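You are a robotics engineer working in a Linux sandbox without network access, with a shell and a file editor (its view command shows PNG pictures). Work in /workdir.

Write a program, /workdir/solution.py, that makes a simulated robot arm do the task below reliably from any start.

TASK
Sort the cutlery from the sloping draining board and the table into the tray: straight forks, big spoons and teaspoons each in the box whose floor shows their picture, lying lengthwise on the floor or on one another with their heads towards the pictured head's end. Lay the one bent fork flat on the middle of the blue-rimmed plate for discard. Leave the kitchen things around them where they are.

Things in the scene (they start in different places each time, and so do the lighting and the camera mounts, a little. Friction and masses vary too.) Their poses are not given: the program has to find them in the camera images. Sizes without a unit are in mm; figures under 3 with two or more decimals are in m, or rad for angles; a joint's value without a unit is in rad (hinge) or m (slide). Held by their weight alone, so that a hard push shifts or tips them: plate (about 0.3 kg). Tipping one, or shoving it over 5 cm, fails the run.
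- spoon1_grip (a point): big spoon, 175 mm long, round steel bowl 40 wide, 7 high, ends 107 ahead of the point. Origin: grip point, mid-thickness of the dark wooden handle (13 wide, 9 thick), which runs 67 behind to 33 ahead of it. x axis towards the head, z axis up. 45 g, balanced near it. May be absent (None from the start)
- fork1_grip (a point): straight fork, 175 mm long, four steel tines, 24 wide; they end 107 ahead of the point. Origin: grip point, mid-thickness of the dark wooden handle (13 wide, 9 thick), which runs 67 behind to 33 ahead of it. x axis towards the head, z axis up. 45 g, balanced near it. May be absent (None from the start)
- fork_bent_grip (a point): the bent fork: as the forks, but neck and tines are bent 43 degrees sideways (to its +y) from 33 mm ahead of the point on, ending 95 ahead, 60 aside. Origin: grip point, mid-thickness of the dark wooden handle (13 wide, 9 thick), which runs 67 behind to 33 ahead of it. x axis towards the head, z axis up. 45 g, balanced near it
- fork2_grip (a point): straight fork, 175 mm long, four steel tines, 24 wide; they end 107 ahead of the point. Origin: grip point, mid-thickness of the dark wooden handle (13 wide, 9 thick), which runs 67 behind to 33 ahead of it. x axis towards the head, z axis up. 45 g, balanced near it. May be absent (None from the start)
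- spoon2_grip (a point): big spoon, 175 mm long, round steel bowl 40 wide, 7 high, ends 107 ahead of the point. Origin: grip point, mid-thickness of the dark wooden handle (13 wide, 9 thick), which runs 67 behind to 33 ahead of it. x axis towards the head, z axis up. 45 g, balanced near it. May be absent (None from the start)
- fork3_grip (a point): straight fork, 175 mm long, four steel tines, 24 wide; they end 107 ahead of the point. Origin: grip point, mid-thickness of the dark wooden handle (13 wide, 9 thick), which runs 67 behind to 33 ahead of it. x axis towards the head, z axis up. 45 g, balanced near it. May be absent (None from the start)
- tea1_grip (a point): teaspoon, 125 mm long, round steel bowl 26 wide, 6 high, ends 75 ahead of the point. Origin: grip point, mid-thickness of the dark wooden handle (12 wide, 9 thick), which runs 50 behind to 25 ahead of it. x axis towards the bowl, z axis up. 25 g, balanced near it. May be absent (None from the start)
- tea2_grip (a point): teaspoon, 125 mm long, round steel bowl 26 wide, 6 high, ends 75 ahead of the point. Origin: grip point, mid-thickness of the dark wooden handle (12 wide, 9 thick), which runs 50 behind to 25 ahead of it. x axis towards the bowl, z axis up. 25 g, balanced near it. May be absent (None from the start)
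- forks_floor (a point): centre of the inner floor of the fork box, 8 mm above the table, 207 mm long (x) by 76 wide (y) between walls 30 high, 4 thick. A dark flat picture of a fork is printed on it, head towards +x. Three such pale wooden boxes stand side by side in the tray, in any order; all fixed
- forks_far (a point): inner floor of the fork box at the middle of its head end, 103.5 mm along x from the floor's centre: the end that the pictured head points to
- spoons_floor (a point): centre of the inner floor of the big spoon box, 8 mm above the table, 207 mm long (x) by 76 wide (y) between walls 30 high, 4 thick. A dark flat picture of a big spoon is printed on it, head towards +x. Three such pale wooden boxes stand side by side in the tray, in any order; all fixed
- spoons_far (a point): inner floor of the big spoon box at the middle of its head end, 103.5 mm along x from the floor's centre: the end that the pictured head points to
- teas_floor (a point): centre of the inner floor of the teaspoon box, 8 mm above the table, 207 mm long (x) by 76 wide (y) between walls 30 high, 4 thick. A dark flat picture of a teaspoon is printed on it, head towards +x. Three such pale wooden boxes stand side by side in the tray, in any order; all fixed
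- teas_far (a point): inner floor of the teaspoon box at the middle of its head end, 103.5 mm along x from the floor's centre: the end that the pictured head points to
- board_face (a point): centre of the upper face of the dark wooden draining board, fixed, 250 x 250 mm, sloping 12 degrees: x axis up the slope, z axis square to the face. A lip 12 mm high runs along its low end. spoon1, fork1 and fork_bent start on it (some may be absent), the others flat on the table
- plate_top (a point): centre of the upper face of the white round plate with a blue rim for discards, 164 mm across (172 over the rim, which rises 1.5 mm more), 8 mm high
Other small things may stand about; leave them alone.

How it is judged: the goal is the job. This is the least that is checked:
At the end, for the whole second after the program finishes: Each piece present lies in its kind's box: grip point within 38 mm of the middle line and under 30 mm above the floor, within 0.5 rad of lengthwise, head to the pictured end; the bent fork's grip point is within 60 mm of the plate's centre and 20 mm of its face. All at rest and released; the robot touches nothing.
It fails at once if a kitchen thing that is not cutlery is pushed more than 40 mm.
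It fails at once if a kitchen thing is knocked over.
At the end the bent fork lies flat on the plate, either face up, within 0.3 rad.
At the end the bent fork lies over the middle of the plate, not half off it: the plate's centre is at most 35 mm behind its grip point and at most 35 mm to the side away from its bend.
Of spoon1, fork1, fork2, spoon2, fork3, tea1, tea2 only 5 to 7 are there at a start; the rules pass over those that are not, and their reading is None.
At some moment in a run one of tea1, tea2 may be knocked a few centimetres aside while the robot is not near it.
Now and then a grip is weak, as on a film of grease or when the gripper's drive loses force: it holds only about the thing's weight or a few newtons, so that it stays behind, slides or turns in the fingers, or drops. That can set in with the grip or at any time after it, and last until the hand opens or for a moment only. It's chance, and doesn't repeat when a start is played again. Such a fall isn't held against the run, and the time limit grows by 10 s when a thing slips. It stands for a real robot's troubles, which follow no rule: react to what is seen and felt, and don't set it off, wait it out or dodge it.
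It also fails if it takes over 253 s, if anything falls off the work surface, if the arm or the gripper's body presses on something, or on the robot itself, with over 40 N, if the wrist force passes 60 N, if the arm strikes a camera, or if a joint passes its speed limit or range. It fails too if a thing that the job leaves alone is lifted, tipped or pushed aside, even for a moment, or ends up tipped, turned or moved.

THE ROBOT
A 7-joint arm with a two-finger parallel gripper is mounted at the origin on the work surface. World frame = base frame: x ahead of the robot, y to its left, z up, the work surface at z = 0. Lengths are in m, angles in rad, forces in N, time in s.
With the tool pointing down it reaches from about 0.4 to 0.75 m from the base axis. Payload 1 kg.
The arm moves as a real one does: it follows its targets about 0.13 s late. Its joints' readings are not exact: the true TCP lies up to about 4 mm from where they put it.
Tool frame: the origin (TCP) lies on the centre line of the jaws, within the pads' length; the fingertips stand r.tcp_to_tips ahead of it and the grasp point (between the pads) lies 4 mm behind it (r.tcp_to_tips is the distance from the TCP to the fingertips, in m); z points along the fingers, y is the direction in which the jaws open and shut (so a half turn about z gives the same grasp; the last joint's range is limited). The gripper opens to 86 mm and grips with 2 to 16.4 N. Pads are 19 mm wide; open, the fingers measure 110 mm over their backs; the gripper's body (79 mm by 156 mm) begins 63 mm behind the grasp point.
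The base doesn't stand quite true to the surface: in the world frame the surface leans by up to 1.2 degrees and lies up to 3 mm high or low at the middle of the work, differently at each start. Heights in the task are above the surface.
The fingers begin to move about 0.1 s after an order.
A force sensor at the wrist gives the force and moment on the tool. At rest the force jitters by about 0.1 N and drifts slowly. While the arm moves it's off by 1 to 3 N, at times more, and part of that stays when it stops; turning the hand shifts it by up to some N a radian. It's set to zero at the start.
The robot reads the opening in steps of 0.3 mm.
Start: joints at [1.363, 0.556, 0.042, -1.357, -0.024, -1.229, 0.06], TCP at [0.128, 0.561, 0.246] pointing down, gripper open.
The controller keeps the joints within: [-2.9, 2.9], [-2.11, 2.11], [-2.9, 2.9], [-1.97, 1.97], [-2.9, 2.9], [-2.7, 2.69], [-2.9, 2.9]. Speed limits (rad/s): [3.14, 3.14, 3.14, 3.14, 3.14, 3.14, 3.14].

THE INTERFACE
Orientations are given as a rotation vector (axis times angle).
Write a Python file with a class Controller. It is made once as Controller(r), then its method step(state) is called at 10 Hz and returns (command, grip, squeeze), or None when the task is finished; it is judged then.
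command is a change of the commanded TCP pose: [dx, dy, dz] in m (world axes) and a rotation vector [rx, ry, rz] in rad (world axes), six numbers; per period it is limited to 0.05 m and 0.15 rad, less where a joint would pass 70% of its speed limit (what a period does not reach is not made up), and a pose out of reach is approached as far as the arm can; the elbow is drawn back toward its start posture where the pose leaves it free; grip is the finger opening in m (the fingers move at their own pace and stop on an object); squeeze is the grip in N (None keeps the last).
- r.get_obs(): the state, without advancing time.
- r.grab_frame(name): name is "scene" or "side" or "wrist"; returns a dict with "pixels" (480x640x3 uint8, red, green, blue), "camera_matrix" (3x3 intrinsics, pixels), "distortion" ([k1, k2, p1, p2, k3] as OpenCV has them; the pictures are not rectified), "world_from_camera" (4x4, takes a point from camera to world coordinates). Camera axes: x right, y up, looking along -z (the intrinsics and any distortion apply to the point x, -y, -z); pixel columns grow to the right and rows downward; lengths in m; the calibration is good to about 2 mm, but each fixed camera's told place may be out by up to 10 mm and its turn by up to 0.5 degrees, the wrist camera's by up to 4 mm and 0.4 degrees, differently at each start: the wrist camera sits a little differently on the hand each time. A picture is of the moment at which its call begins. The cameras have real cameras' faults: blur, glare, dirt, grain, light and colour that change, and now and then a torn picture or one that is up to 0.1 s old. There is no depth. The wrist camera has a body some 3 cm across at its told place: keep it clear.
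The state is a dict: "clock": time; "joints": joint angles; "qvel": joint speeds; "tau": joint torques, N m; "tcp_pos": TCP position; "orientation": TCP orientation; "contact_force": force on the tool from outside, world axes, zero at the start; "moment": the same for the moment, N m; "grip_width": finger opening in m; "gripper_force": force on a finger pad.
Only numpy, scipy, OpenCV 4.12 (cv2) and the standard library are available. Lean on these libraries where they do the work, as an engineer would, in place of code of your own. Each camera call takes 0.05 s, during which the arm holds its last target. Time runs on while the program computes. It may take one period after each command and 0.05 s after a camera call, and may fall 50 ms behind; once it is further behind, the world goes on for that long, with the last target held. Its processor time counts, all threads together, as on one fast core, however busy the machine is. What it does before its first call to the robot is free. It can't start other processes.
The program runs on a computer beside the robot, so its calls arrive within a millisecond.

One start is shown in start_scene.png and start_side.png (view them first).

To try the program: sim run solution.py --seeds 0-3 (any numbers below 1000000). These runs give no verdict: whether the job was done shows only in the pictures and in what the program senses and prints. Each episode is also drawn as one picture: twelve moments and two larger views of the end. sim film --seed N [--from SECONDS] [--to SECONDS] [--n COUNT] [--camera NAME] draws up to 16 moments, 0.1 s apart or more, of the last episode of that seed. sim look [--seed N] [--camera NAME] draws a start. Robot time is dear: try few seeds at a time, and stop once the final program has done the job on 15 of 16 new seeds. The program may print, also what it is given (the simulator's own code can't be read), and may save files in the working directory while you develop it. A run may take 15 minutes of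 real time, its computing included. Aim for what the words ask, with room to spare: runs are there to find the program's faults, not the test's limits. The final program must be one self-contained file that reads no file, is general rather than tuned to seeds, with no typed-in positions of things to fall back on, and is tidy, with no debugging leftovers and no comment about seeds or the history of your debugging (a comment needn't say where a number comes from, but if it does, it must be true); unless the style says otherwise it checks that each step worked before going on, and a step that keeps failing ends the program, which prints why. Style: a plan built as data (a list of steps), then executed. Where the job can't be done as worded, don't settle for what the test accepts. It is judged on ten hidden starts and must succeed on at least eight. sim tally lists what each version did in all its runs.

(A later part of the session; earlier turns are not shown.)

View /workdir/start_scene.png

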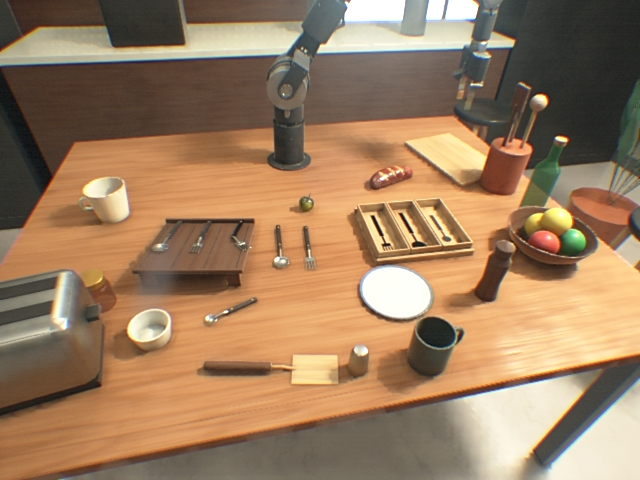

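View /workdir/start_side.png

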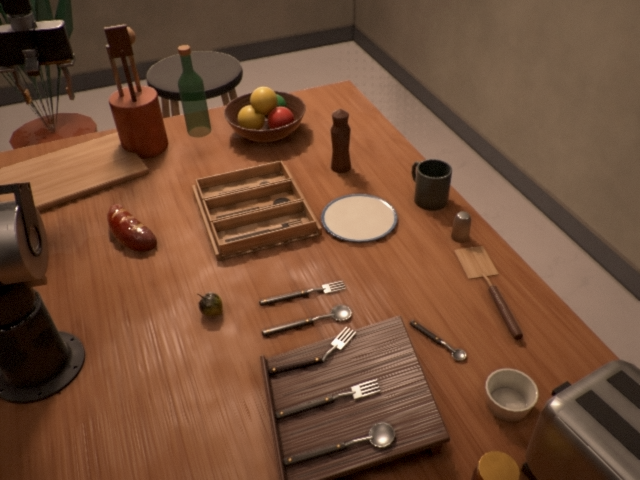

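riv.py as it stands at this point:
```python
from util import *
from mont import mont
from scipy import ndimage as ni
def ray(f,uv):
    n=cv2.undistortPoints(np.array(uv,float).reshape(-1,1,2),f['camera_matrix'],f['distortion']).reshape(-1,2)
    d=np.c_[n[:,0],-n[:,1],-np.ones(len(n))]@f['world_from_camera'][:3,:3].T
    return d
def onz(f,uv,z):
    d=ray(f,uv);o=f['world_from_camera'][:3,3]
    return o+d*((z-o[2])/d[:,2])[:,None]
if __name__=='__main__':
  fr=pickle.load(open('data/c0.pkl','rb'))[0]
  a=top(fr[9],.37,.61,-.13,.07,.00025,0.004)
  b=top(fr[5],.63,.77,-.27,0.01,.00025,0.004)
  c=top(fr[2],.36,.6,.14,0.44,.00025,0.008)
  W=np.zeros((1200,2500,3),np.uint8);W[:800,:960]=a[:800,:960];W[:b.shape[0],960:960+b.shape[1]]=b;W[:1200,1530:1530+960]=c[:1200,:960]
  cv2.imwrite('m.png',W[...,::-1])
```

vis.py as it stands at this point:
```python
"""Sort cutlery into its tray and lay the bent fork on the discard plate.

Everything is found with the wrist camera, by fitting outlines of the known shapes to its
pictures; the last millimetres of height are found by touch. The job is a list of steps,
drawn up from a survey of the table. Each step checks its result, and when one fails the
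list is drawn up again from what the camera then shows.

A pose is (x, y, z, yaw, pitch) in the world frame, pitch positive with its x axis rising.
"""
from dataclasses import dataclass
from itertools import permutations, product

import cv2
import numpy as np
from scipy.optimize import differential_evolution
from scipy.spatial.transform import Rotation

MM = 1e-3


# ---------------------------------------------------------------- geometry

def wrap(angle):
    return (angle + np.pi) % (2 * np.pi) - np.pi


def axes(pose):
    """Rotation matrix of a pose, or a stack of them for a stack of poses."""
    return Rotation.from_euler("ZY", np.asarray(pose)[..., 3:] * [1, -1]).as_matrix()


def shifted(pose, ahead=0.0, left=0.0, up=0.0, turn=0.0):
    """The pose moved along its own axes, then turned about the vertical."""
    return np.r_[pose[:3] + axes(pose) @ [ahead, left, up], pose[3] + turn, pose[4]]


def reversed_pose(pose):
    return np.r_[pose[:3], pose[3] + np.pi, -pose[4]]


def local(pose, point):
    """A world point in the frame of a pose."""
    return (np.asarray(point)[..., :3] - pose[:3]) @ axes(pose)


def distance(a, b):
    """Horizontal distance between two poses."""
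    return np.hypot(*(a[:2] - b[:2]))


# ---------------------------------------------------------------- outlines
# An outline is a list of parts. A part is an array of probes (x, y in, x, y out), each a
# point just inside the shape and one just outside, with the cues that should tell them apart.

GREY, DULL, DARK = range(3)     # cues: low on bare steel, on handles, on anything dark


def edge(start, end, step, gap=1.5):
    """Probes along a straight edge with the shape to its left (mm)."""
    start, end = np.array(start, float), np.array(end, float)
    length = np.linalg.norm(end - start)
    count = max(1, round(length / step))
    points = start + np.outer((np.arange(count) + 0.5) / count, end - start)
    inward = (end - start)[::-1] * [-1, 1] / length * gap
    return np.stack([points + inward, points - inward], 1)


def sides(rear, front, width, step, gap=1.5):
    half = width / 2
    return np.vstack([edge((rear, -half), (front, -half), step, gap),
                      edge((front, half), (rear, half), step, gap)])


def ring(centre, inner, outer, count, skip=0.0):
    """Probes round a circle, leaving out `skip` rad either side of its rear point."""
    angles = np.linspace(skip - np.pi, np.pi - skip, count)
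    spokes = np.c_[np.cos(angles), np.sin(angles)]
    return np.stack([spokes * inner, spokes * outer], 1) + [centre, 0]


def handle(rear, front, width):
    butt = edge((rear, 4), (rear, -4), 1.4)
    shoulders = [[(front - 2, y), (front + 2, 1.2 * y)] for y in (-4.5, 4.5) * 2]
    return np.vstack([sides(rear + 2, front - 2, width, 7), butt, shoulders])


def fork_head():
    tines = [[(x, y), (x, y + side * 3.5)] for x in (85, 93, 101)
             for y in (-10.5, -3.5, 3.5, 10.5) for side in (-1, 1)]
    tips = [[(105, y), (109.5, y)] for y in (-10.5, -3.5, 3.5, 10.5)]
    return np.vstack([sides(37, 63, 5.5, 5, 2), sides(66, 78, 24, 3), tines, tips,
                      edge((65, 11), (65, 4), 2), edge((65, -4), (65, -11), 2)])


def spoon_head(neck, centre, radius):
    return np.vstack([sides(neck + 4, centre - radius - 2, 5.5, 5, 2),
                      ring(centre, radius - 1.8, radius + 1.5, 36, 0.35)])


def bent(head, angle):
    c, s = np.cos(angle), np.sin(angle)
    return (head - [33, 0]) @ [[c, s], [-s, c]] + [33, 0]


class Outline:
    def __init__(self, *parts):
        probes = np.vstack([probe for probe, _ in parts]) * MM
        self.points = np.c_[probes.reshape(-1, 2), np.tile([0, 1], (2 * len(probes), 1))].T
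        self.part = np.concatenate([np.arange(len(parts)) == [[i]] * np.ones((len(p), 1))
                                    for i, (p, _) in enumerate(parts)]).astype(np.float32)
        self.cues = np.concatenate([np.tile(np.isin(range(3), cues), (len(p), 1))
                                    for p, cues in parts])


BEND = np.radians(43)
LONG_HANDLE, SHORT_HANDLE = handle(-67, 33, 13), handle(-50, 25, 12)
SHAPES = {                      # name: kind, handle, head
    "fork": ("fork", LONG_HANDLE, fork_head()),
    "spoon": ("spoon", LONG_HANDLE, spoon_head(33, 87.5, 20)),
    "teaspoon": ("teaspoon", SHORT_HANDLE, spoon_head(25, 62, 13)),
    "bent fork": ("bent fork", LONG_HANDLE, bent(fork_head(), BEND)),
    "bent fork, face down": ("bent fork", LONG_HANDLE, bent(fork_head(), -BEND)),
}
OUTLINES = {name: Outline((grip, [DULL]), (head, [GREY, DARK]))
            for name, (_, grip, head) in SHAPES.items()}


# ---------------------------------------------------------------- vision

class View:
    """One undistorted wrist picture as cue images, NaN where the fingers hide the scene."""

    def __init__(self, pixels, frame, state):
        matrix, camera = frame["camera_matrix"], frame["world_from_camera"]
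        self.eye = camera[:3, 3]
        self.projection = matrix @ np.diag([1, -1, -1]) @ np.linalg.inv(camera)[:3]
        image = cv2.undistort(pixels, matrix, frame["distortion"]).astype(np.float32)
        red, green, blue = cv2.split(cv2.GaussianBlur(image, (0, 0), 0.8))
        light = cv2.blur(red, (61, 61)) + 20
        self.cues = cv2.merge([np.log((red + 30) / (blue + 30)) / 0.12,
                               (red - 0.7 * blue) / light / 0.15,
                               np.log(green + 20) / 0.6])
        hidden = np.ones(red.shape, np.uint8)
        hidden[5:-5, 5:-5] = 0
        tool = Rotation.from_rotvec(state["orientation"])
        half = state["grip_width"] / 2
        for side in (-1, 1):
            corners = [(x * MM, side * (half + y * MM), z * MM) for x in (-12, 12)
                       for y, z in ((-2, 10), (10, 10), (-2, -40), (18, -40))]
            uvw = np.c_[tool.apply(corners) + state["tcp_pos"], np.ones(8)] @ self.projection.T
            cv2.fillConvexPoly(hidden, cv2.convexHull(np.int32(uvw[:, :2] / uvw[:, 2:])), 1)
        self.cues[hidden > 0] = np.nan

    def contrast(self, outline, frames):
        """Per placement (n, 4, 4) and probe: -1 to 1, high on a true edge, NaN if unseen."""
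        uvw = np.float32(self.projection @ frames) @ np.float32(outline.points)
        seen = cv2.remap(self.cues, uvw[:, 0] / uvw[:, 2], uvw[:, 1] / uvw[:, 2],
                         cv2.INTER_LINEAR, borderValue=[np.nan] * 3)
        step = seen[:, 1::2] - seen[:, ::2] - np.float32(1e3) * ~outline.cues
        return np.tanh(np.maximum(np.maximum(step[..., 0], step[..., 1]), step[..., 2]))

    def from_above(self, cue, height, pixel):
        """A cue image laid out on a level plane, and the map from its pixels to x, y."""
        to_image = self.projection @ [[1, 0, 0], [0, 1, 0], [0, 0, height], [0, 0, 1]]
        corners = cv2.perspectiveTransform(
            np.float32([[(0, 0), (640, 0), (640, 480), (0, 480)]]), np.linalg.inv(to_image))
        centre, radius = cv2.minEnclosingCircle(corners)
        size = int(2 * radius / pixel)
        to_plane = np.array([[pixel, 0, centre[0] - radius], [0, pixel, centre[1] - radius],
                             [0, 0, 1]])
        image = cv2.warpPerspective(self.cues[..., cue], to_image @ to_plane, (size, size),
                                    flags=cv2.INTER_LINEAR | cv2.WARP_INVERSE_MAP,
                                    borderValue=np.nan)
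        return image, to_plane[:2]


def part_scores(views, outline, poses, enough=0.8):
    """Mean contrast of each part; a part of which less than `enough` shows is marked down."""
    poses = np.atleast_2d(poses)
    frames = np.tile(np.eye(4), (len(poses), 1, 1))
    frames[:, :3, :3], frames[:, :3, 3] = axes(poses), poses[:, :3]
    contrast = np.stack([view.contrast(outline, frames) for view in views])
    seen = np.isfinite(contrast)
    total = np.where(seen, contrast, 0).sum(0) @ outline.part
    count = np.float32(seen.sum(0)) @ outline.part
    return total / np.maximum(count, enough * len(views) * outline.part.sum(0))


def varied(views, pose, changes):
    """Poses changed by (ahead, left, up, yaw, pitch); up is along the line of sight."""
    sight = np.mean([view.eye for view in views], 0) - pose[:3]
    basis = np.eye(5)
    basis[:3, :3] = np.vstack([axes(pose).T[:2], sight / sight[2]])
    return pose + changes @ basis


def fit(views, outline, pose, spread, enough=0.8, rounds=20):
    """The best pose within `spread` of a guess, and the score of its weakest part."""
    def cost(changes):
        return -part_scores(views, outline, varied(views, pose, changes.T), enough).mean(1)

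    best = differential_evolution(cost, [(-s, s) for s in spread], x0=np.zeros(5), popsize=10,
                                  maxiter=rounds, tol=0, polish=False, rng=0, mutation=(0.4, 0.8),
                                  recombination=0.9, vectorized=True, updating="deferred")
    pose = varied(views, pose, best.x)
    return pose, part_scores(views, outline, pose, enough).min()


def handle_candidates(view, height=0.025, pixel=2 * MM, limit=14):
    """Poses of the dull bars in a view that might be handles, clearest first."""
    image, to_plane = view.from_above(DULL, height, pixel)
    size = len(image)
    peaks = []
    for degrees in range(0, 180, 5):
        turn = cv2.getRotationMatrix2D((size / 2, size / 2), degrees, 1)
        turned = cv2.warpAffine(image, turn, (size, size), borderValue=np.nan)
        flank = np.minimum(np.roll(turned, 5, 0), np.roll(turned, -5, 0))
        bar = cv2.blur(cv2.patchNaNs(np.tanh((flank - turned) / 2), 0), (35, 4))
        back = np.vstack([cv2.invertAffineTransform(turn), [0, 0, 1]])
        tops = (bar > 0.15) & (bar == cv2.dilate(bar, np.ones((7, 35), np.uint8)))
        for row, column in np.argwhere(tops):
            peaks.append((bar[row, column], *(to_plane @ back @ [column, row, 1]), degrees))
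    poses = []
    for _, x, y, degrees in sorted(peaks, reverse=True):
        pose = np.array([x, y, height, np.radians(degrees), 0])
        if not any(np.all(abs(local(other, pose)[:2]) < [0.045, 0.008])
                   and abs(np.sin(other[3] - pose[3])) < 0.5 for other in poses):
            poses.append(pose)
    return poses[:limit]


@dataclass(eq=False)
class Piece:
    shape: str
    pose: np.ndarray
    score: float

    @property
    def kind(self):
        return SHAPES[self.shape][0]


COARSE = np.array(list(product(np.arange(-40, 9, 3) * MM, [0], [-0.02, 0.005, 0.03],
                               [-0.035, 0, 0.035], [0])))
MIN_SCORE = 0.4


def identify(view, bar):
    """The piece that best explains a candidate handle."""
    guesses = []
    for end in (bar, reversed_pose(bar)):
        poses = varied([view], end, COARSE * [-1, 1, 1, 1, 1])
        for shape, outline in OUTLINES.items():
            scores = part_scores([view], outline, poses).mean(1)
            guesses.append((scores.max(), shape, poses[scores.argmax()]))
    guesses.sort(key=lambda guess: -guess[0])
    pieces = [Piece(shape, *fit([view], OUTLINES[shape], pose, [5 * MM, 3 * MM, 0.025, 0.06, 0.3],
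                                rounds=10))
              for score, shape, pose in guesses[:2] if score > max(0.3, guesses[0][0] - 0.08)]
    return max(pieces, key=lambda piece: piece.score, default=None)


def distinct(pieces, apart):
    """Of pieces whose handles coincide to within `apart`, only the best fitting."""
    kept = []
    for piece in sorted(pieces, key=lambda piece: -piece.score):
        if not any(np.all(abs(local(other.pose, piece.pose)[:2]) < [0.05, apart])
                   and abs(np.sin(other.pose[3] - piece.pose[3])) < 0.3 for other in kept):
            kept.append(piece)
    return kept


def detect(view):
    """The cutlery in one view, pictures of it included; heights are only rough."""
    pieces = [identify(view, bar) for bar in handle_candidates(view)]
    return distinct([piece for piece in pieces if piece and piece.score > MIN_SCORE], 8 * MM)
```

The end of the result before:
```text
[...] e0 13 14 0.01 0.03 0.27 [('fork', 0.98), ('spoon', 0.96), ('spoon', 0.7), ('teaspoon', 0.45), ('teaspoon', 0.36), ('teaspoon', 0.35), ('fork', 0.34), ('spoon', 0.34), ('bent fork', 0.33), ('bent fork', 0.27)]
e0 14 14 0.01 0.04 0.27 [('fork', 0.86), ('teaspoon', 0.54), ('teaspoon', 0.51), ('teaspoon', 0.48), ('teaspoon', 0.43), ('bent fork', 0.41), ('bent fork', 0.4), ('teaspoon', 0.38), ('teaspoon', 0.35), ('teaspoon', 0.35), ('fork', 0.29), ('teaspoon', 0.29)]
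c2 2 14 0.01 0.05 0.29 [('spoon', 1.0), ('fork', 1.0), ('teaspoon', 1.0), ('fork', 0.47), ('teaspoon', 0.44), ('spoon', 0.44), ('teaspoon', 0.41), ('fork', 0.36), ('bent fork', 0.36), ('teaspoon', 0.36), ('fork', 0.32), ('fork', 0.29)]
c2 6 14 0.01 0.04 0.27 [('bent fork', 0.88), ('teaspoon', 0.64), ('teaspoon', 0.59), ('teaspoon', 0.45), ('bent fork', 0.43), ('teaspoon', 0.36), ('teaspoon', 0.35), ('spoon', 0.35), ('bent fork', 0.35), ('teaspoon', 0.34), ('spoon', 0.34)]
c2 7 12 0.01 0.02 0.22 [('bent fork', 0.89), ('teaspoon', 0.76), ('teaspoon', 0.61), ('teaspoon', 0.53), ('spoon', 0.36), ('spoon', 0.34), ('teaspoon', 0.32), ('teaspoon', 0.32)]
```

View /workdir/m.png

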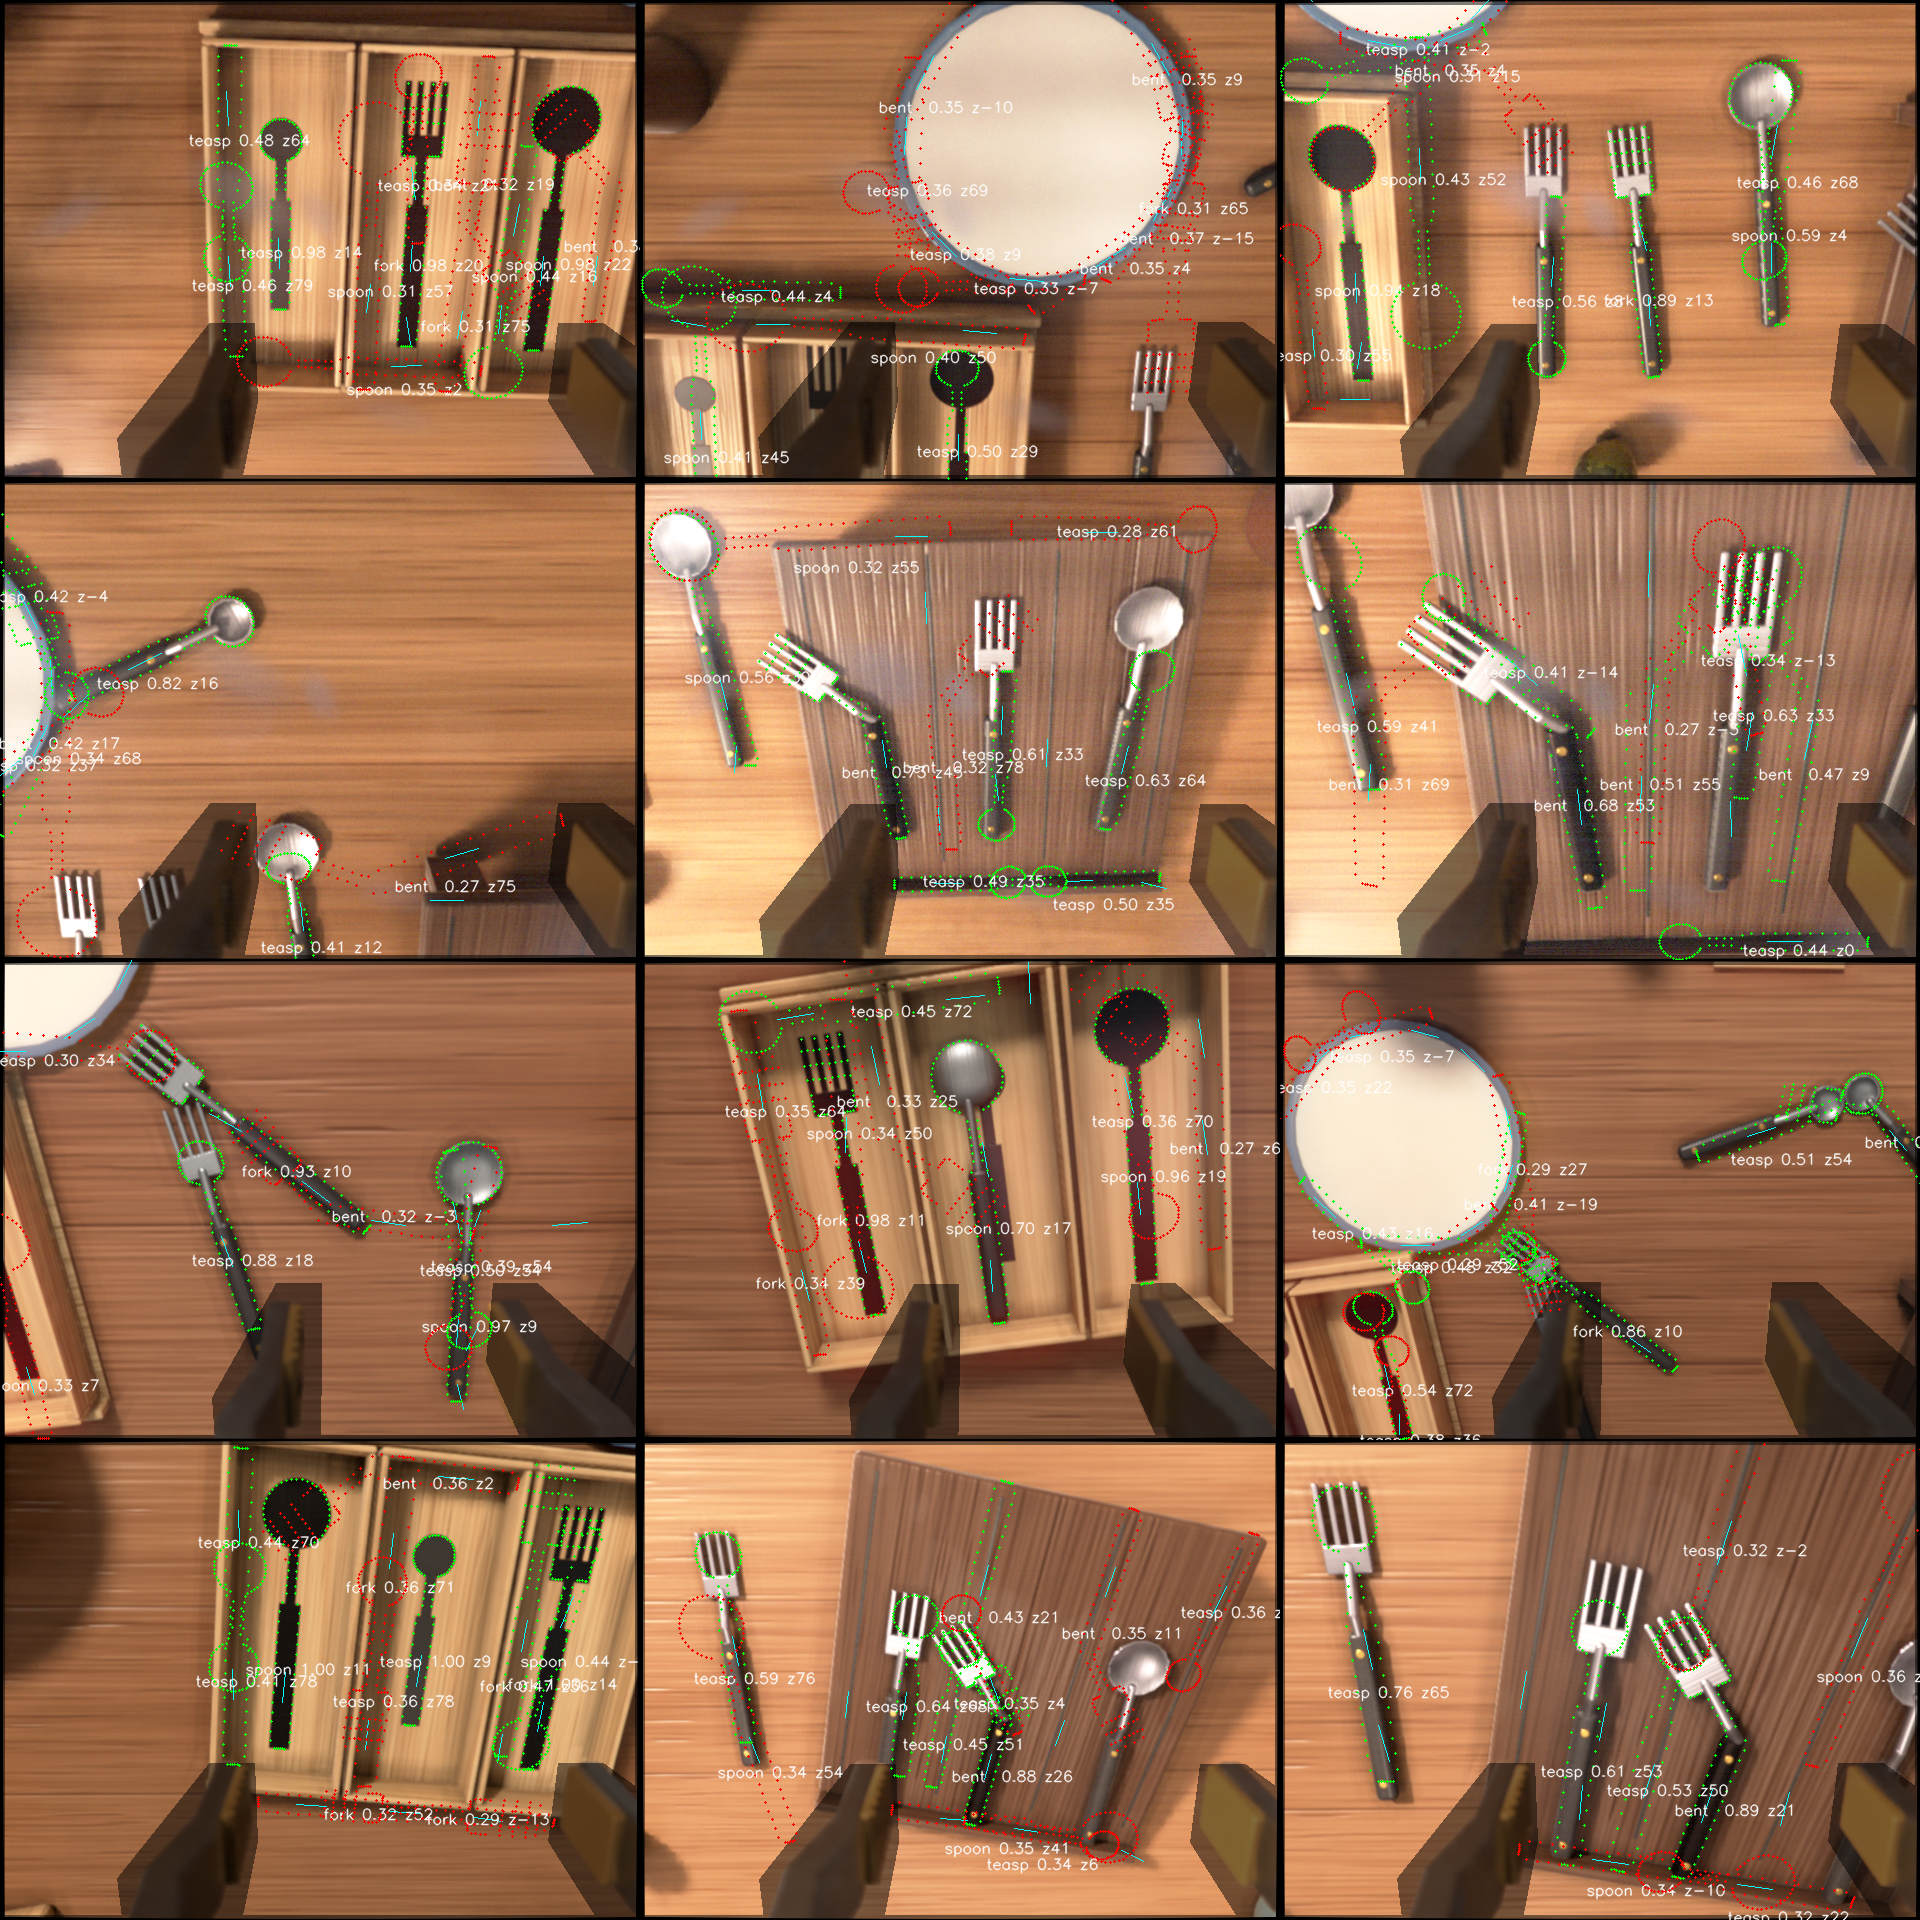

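```bash
cd /workdir; python3 - <<'E'
s=open('vis.py').read()
a=s.index('class Outline:'); b=s.index('# ---------------------------------------------------------------- vision')
s=s[:a]+'''class Outline:
    def __init__(self, *parts):
        probes = np.vstack([probes for probes, _ in parts]) * MM
        points = probes.reshape(-1, 2)
        self.points = np.float32(np.c_[points, np.zeros(len(points)), np.ones(len(points))].T)
        owner = np.repeat(np.arange(len(parts)), [len(probes) for probes, _ in parts])
        self.parts = np.eye(len(parts), dtype=np.float32)[owner]
        self.cues = np.array([cue for _, cue in parts])[owner]


def cutlery_outline(grip, head, coarse=False):
    """Handle and head against the wood, and the handle darker than the head."""
    if coarse:
        return Outline(*[(widened(probes[::2]), cue) for probes, cue in ((grip, DULL), (head, GREY))])
    wood = np.c_[np.linspace(-30, 5, 8), np.zeros(8)]
    steel = head[np.linspace(8, len(head) - 1, 8, dtype=int), 0]
    return Outline((grip, DULL), (head, GREY), (np.stack([wood, steel], 1), DARK))


def widened(probes):
    """Probes whose outer point stands further off, for a coarse search."""
    return np.stack([probes[:, 0], probes[:, 1] + 0.7 * (probes[:, 1] - probes[:, 0])], 1)


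BEND = np.radians(43)
LONG_HANDLE, SHORT_HANDLE = handle(-67, 33, 13), handle(-50, 25, 12)
SHAPES = {                      # name: kind, handle, head
    "fork": ("fork", LONG_HANDLE, fork_head()),
    "spoon": ("spoon", LONG_HANDLE, spoon_head(33, 87.5, 20)),
    "teaspoon": ("teaspoon", SHORT_HANDLE, spoon_head(25, 62, 13)),
    "bent fork": ("bent fork", LONG_HANDLE, bent(fork_head(), BEND)),
    "bent fork, face down": ("bent fork", LONG_HANDLE, bent(fork_head(), -BEND)),
}
OUTLINES = {name: cutlery_outline(grip, head) for name, (_, grip, head) in SHAPES.items()}
ROUGH_OUTLINES = {name: cutlery_outline(grip, head, True) for name, (_, grip, head) in SHAPES.items()}


'''+s[b:]
s=s.replace('''        light = cv2.blur(red, (61, 61)) + 20
        self.cues = cv2.merge([np.log((red + 30) / (blue + 30)) / 0.12,
                               (red - 0.7 * blue) / light / 0.15,
                               np.log(green + 20) / 0.6])
''','''        warmth = np.log((red + 60) / (blue + 60))
        self.cues = cv2.merge([warmth / 0.1, (warmth + 0.15 * np.log(red + 60)) / 0.1,
                               np.log(green + 20) / 0.25])
''')
s=s.replace('''np.float32(outline.points)''','outline.points')
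s=s.replace('''        step = seen[:, 1::2] - seen[:, ::2] - np.float32(1e3) * ~outline.cues
        return np.tanh(np.maximum(np.maximum(step[..., 0], step[..., 1]), step[..., 2]))
''','''        inner = np.arange(0, seen.shape[1], 2)
        return np.tanh(seen[:, inner + 1, outline.cues] - seen[:, inner, outline.cues])
''').replace('outline.part\n','outline.parts\n').replace('outline.part.','outline.parts.')
s=s.replace('.mean(1)\n\n    best','[:, :2].mean(1)\n\n    best')
a=s.index('COARSE = ');b=s.index('def distinct')
s=s[:a]+'''COARSE = np.array(list(product(np.arange(-20, 41, 4) * MM, [-2 * MM, 2 * MM], [-0.02, 0.005, 0.03],
                               [-0.04, 0, 0.04], [0])))
MIN_SCORE = 0.4


def identify(view, bar):
    """The piece that best explains a candidate handle."""
    guesses = []
    for end in (bar, reversed_pose(bar)):
        poses = varied([view], end, COARSE)
        for shape, outline in ROUGH_OUTLINES.items():
            scores = part_scores([view], outline, poses).mean(1)
            guesses.append(Piece(shape, poses[scores.argmax()], scores.max()))
    guesses.sort(key=lambda guess: -guess.evidence)
    pieces = [Piece(guess.shape, *fit([view], OUTLINES[guess.shape], guess.pose,
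                                      [6 * MM, 3 * MM, 0.025, 0.06, 0.3], rounds=12))
              for guess in guesses[:3] if guess.evidence > max(0.35, guesses[0].evidence - 0.12)]
    return max(pieces, key=lambda piece: piece.evidence, default=None)


'''+s[b:]
s=s.replace('''        return SHAPES[self.shape][0]
''','''        return SHAPES[self.shape][0]

    @property
    def evidence(self):
        """The score weighed by size, since a teaspoon half fits inside any larger piece."""
        return self.score * (0.8 if self.shape == "teaspoon" else 1)
''').replace("key=lambda piece: -piece.score","key=lambda piece: -piece.evidence")
open('vis.py','w').write(s)
E
OMP_NUM_THREADS=1 python3 tv.py c3:2,3,4,5,6,7 e0:6,13,14 c2:2,6,7
```

View /workdir/m.png

```text
c3 2 14 0.01 0.03 0.27 [('fork', 0.38), ('fork', 0.36), ('teaspoon', 0.43), ('bent fork', 0.26)]
c3 3 14 0.01 0.04 0.35 [('spoon', 0.42), ('spoon', 0.38), ('teaspoon', 0.36), ('bent fork', 0.27)]
c3 4 14 0.01 0.04 0.24 [('fork', 0.99), ('spoon', 0.85), ('fork', 0.81), ('spoon', 0.26)]
c3 5 13 0.01 0.02 0.23 [('spoon', 0.39), ('spoon', 0.37), ('bent fork, face down', 0.26), ('teaspoon', 0.3)]
c3 6 14 0.01 0.04 0.28 [('spoon', 0.88), ('fork', 0.84), ('bent fork', 0.82), ('spoon', 0.64), ('spoon', 0.48), ('fork', 0.44), ('teaspoon', 0.47), ('spoon', 0.26)]
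c3 7 14 0.01 0.02 0.25 [('fork', 0.87), ('bent fork', 0.56), ('spoon', 0.53), ('spoon', 0.35)]
e0 6 14 0.01 0.03 0.21 [('fork', 0.97), ('spoon', 0.96), ('fork', 0.79)]
e0 13 9 0.01 0.02 0.14 [('spoon', 0.55)]
e0 14 14 0.01 0.05 0.20 [('fork', 0.92), ('teaspoon', 0.87)]
c2 2 14 0.01 0.04 0.22 [('spoon', 0.48)]
c2 6 14 0.01 0.04 0.32 [('bent fork', 0.93), ('fork', 0.82), ('spoon', 0.77), ('fork', 0.68), ('teaspoon', 0.52), ('fork', 0.32), ('spoon', 0.31), ('bent fork', 0.27)]
c2 7 14 0.01 0.02 0.24 [('fork', 0.98), ('bent fork', 0.91), ('fork', 0.9), ('spoon', 0.27), ('bent fork, face down', 0.26)]
```

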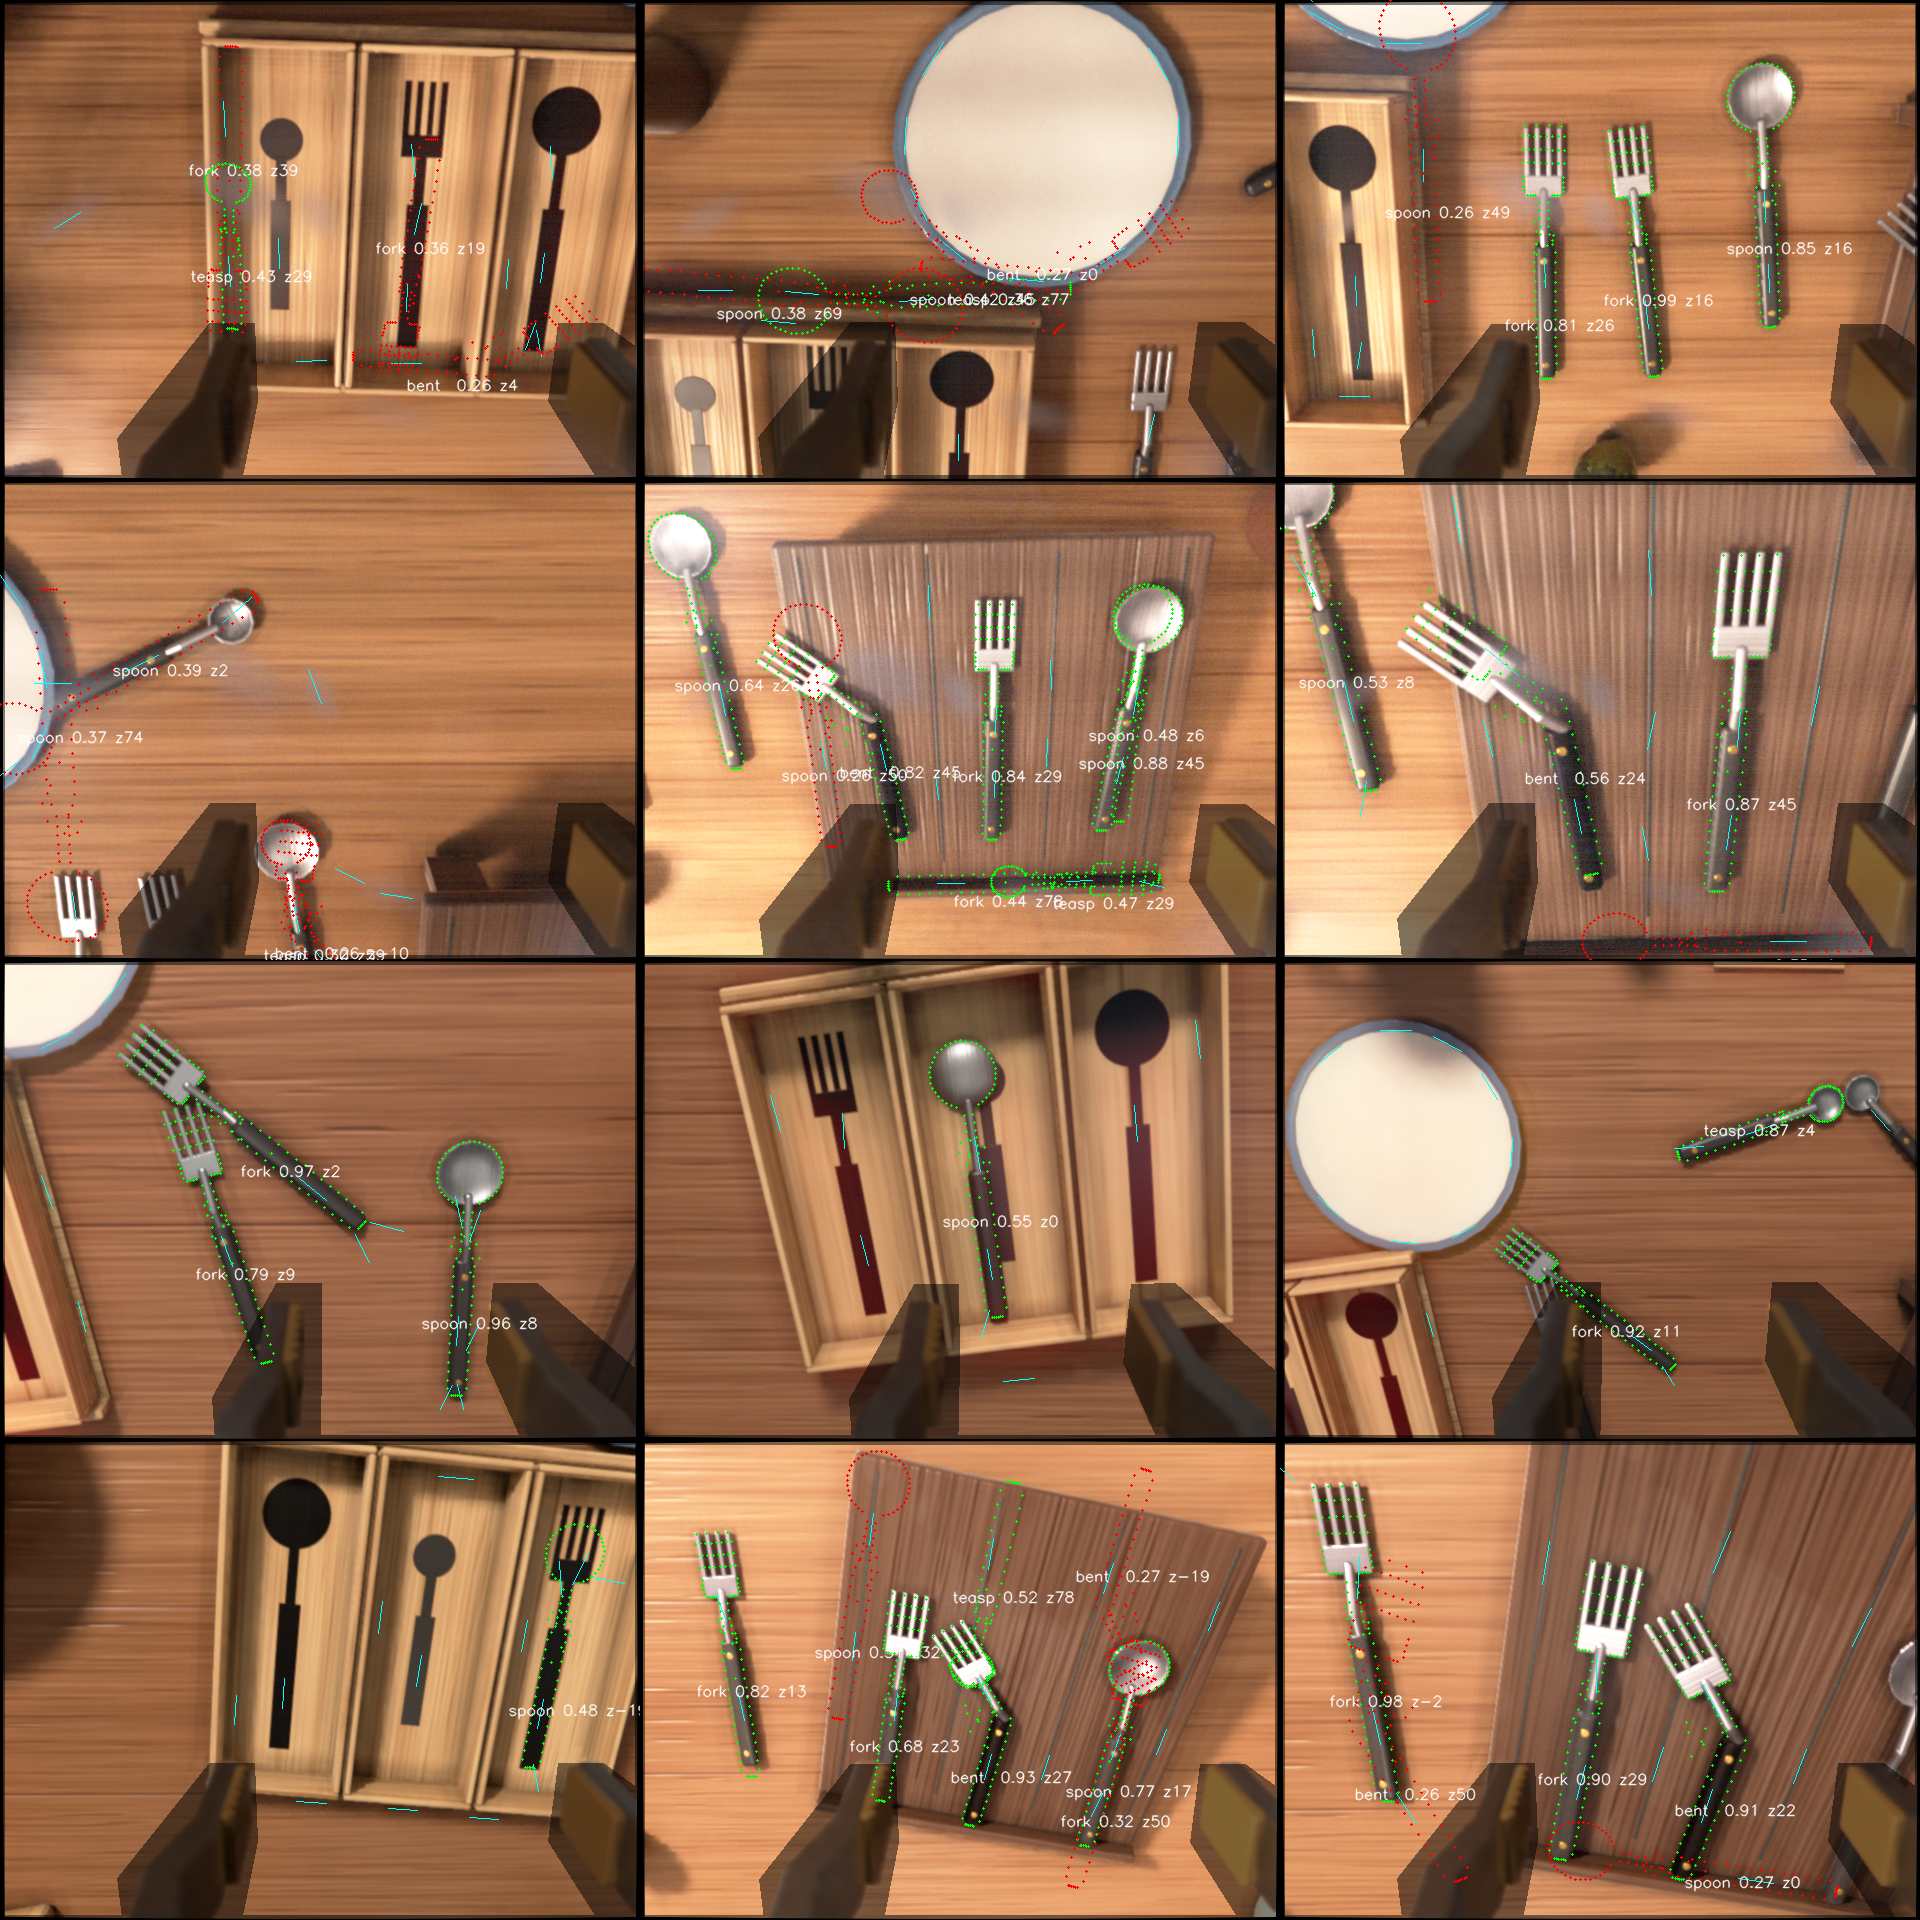

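```bash
cd /workdir; python3 - <<'E'
from riv import *
fr=pickle.load(open('data/c0.pkl','rb'))[0]
cv2.imwrite('m.png',np.hstack([cv2.resize(fr[i]['pixels'][...,::-1],None,fx=1.5,fy=1.5) for i in (0,1)]))
def tri(fs,uvs):
    A=0;b=0
    for f,uv in zip(fs,uvs):
        d=ray(f,uv)[0];d/=np.linalg.norm(d);M=np.eye(3)-np.outer(d,d);A=A+M;b=b+M@f['world_from_camera'][:3,3]
    return np.linalg.solve(A,b).round(3)
print('board corner',tri([fr[6],fr[8]],[(1258-640,563-480),(608,975-960)]))
E
```

View /workdir/m.png

```text
board corner [ 0.565 -0.44   0.071]
```

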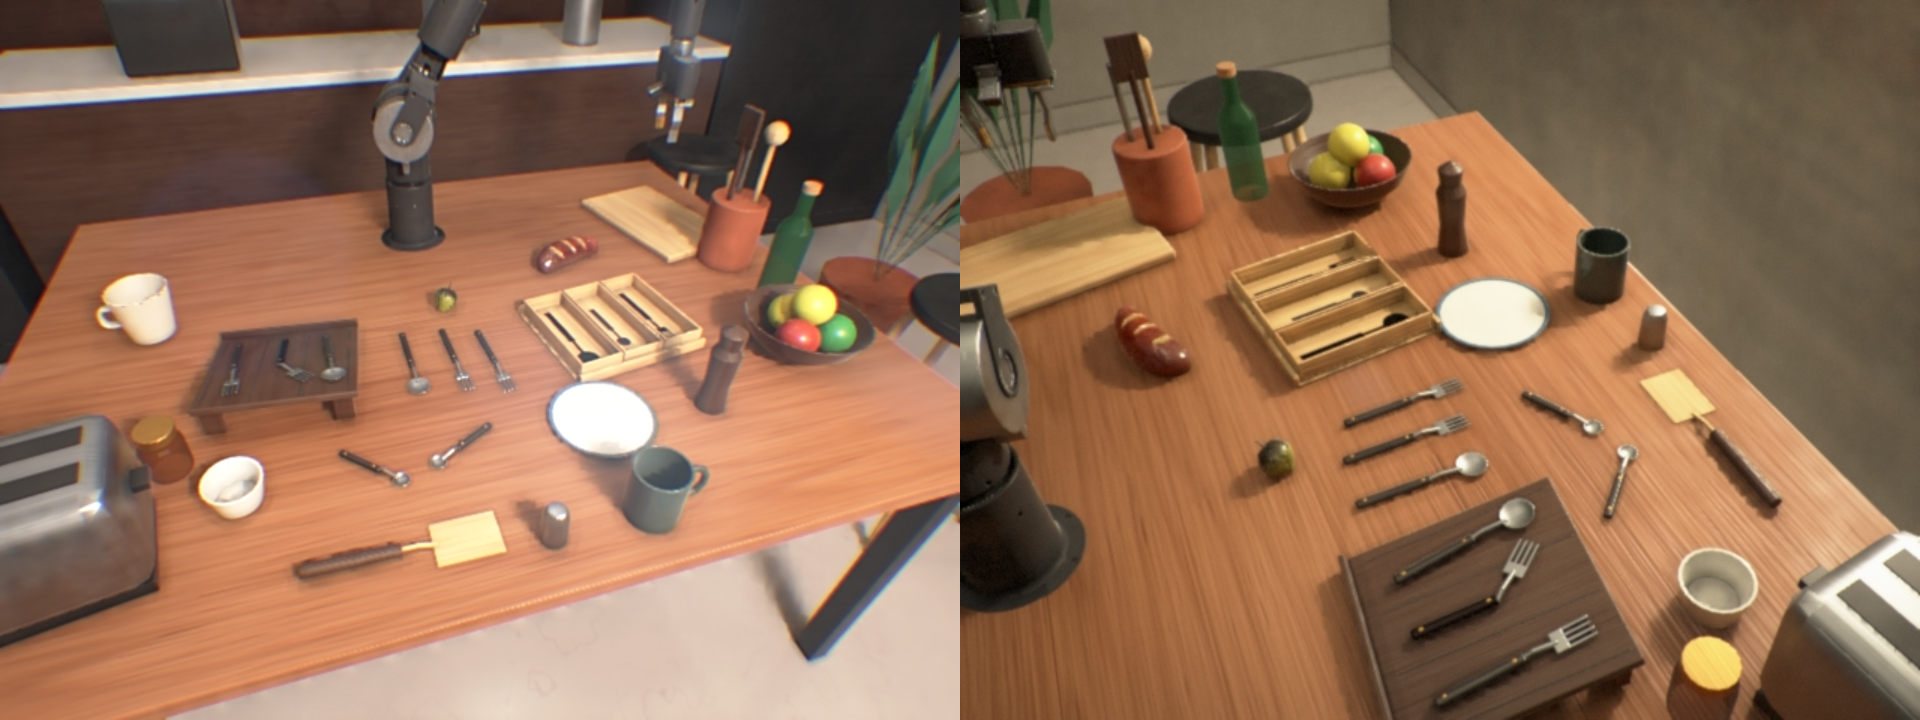

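```bash
cd /workdir; python3 - <<'E'
from riv import *
fr=pickle.load(open('data/c0.pkl','rb'))[0]
def tri(fs,uvs):
    A=0;b=0
    for f,uv in zip(fs,uvs):
        d=ray(f,uv)[0];d/=np.linalg.norm(d);M=np.eye(3)-np.outer(d,d);A=A+M;b=b+M@f['world_from_camera'][:3,3]
    return np.linalg.solve(A,b).round(3)
for n,a,b in [('spatula top',(755,107),(1122,36)),('bottle',(813,184),(1226,66)),('mill',(736,328),(1452,165)),('mug',(660,468),(1603,240)),('lemon',(816,290),(1348,130)),('jar',(153,430),(1711,660))]:
    print(n,tri(fr[:2],[np.array(a)/1.5,(np.array(b)-[960,0])/1.5]))
E
```

```text
spatula top [0.312 0.623 0.335]
bottle [0.46  0.676 0.235]
mill [0.719 0.353 0.148]
mug [0.876 0.154 0.078]
lemon [0.626 0.591 0.119]
jar [ 0.618 -0.486  0.074]
```

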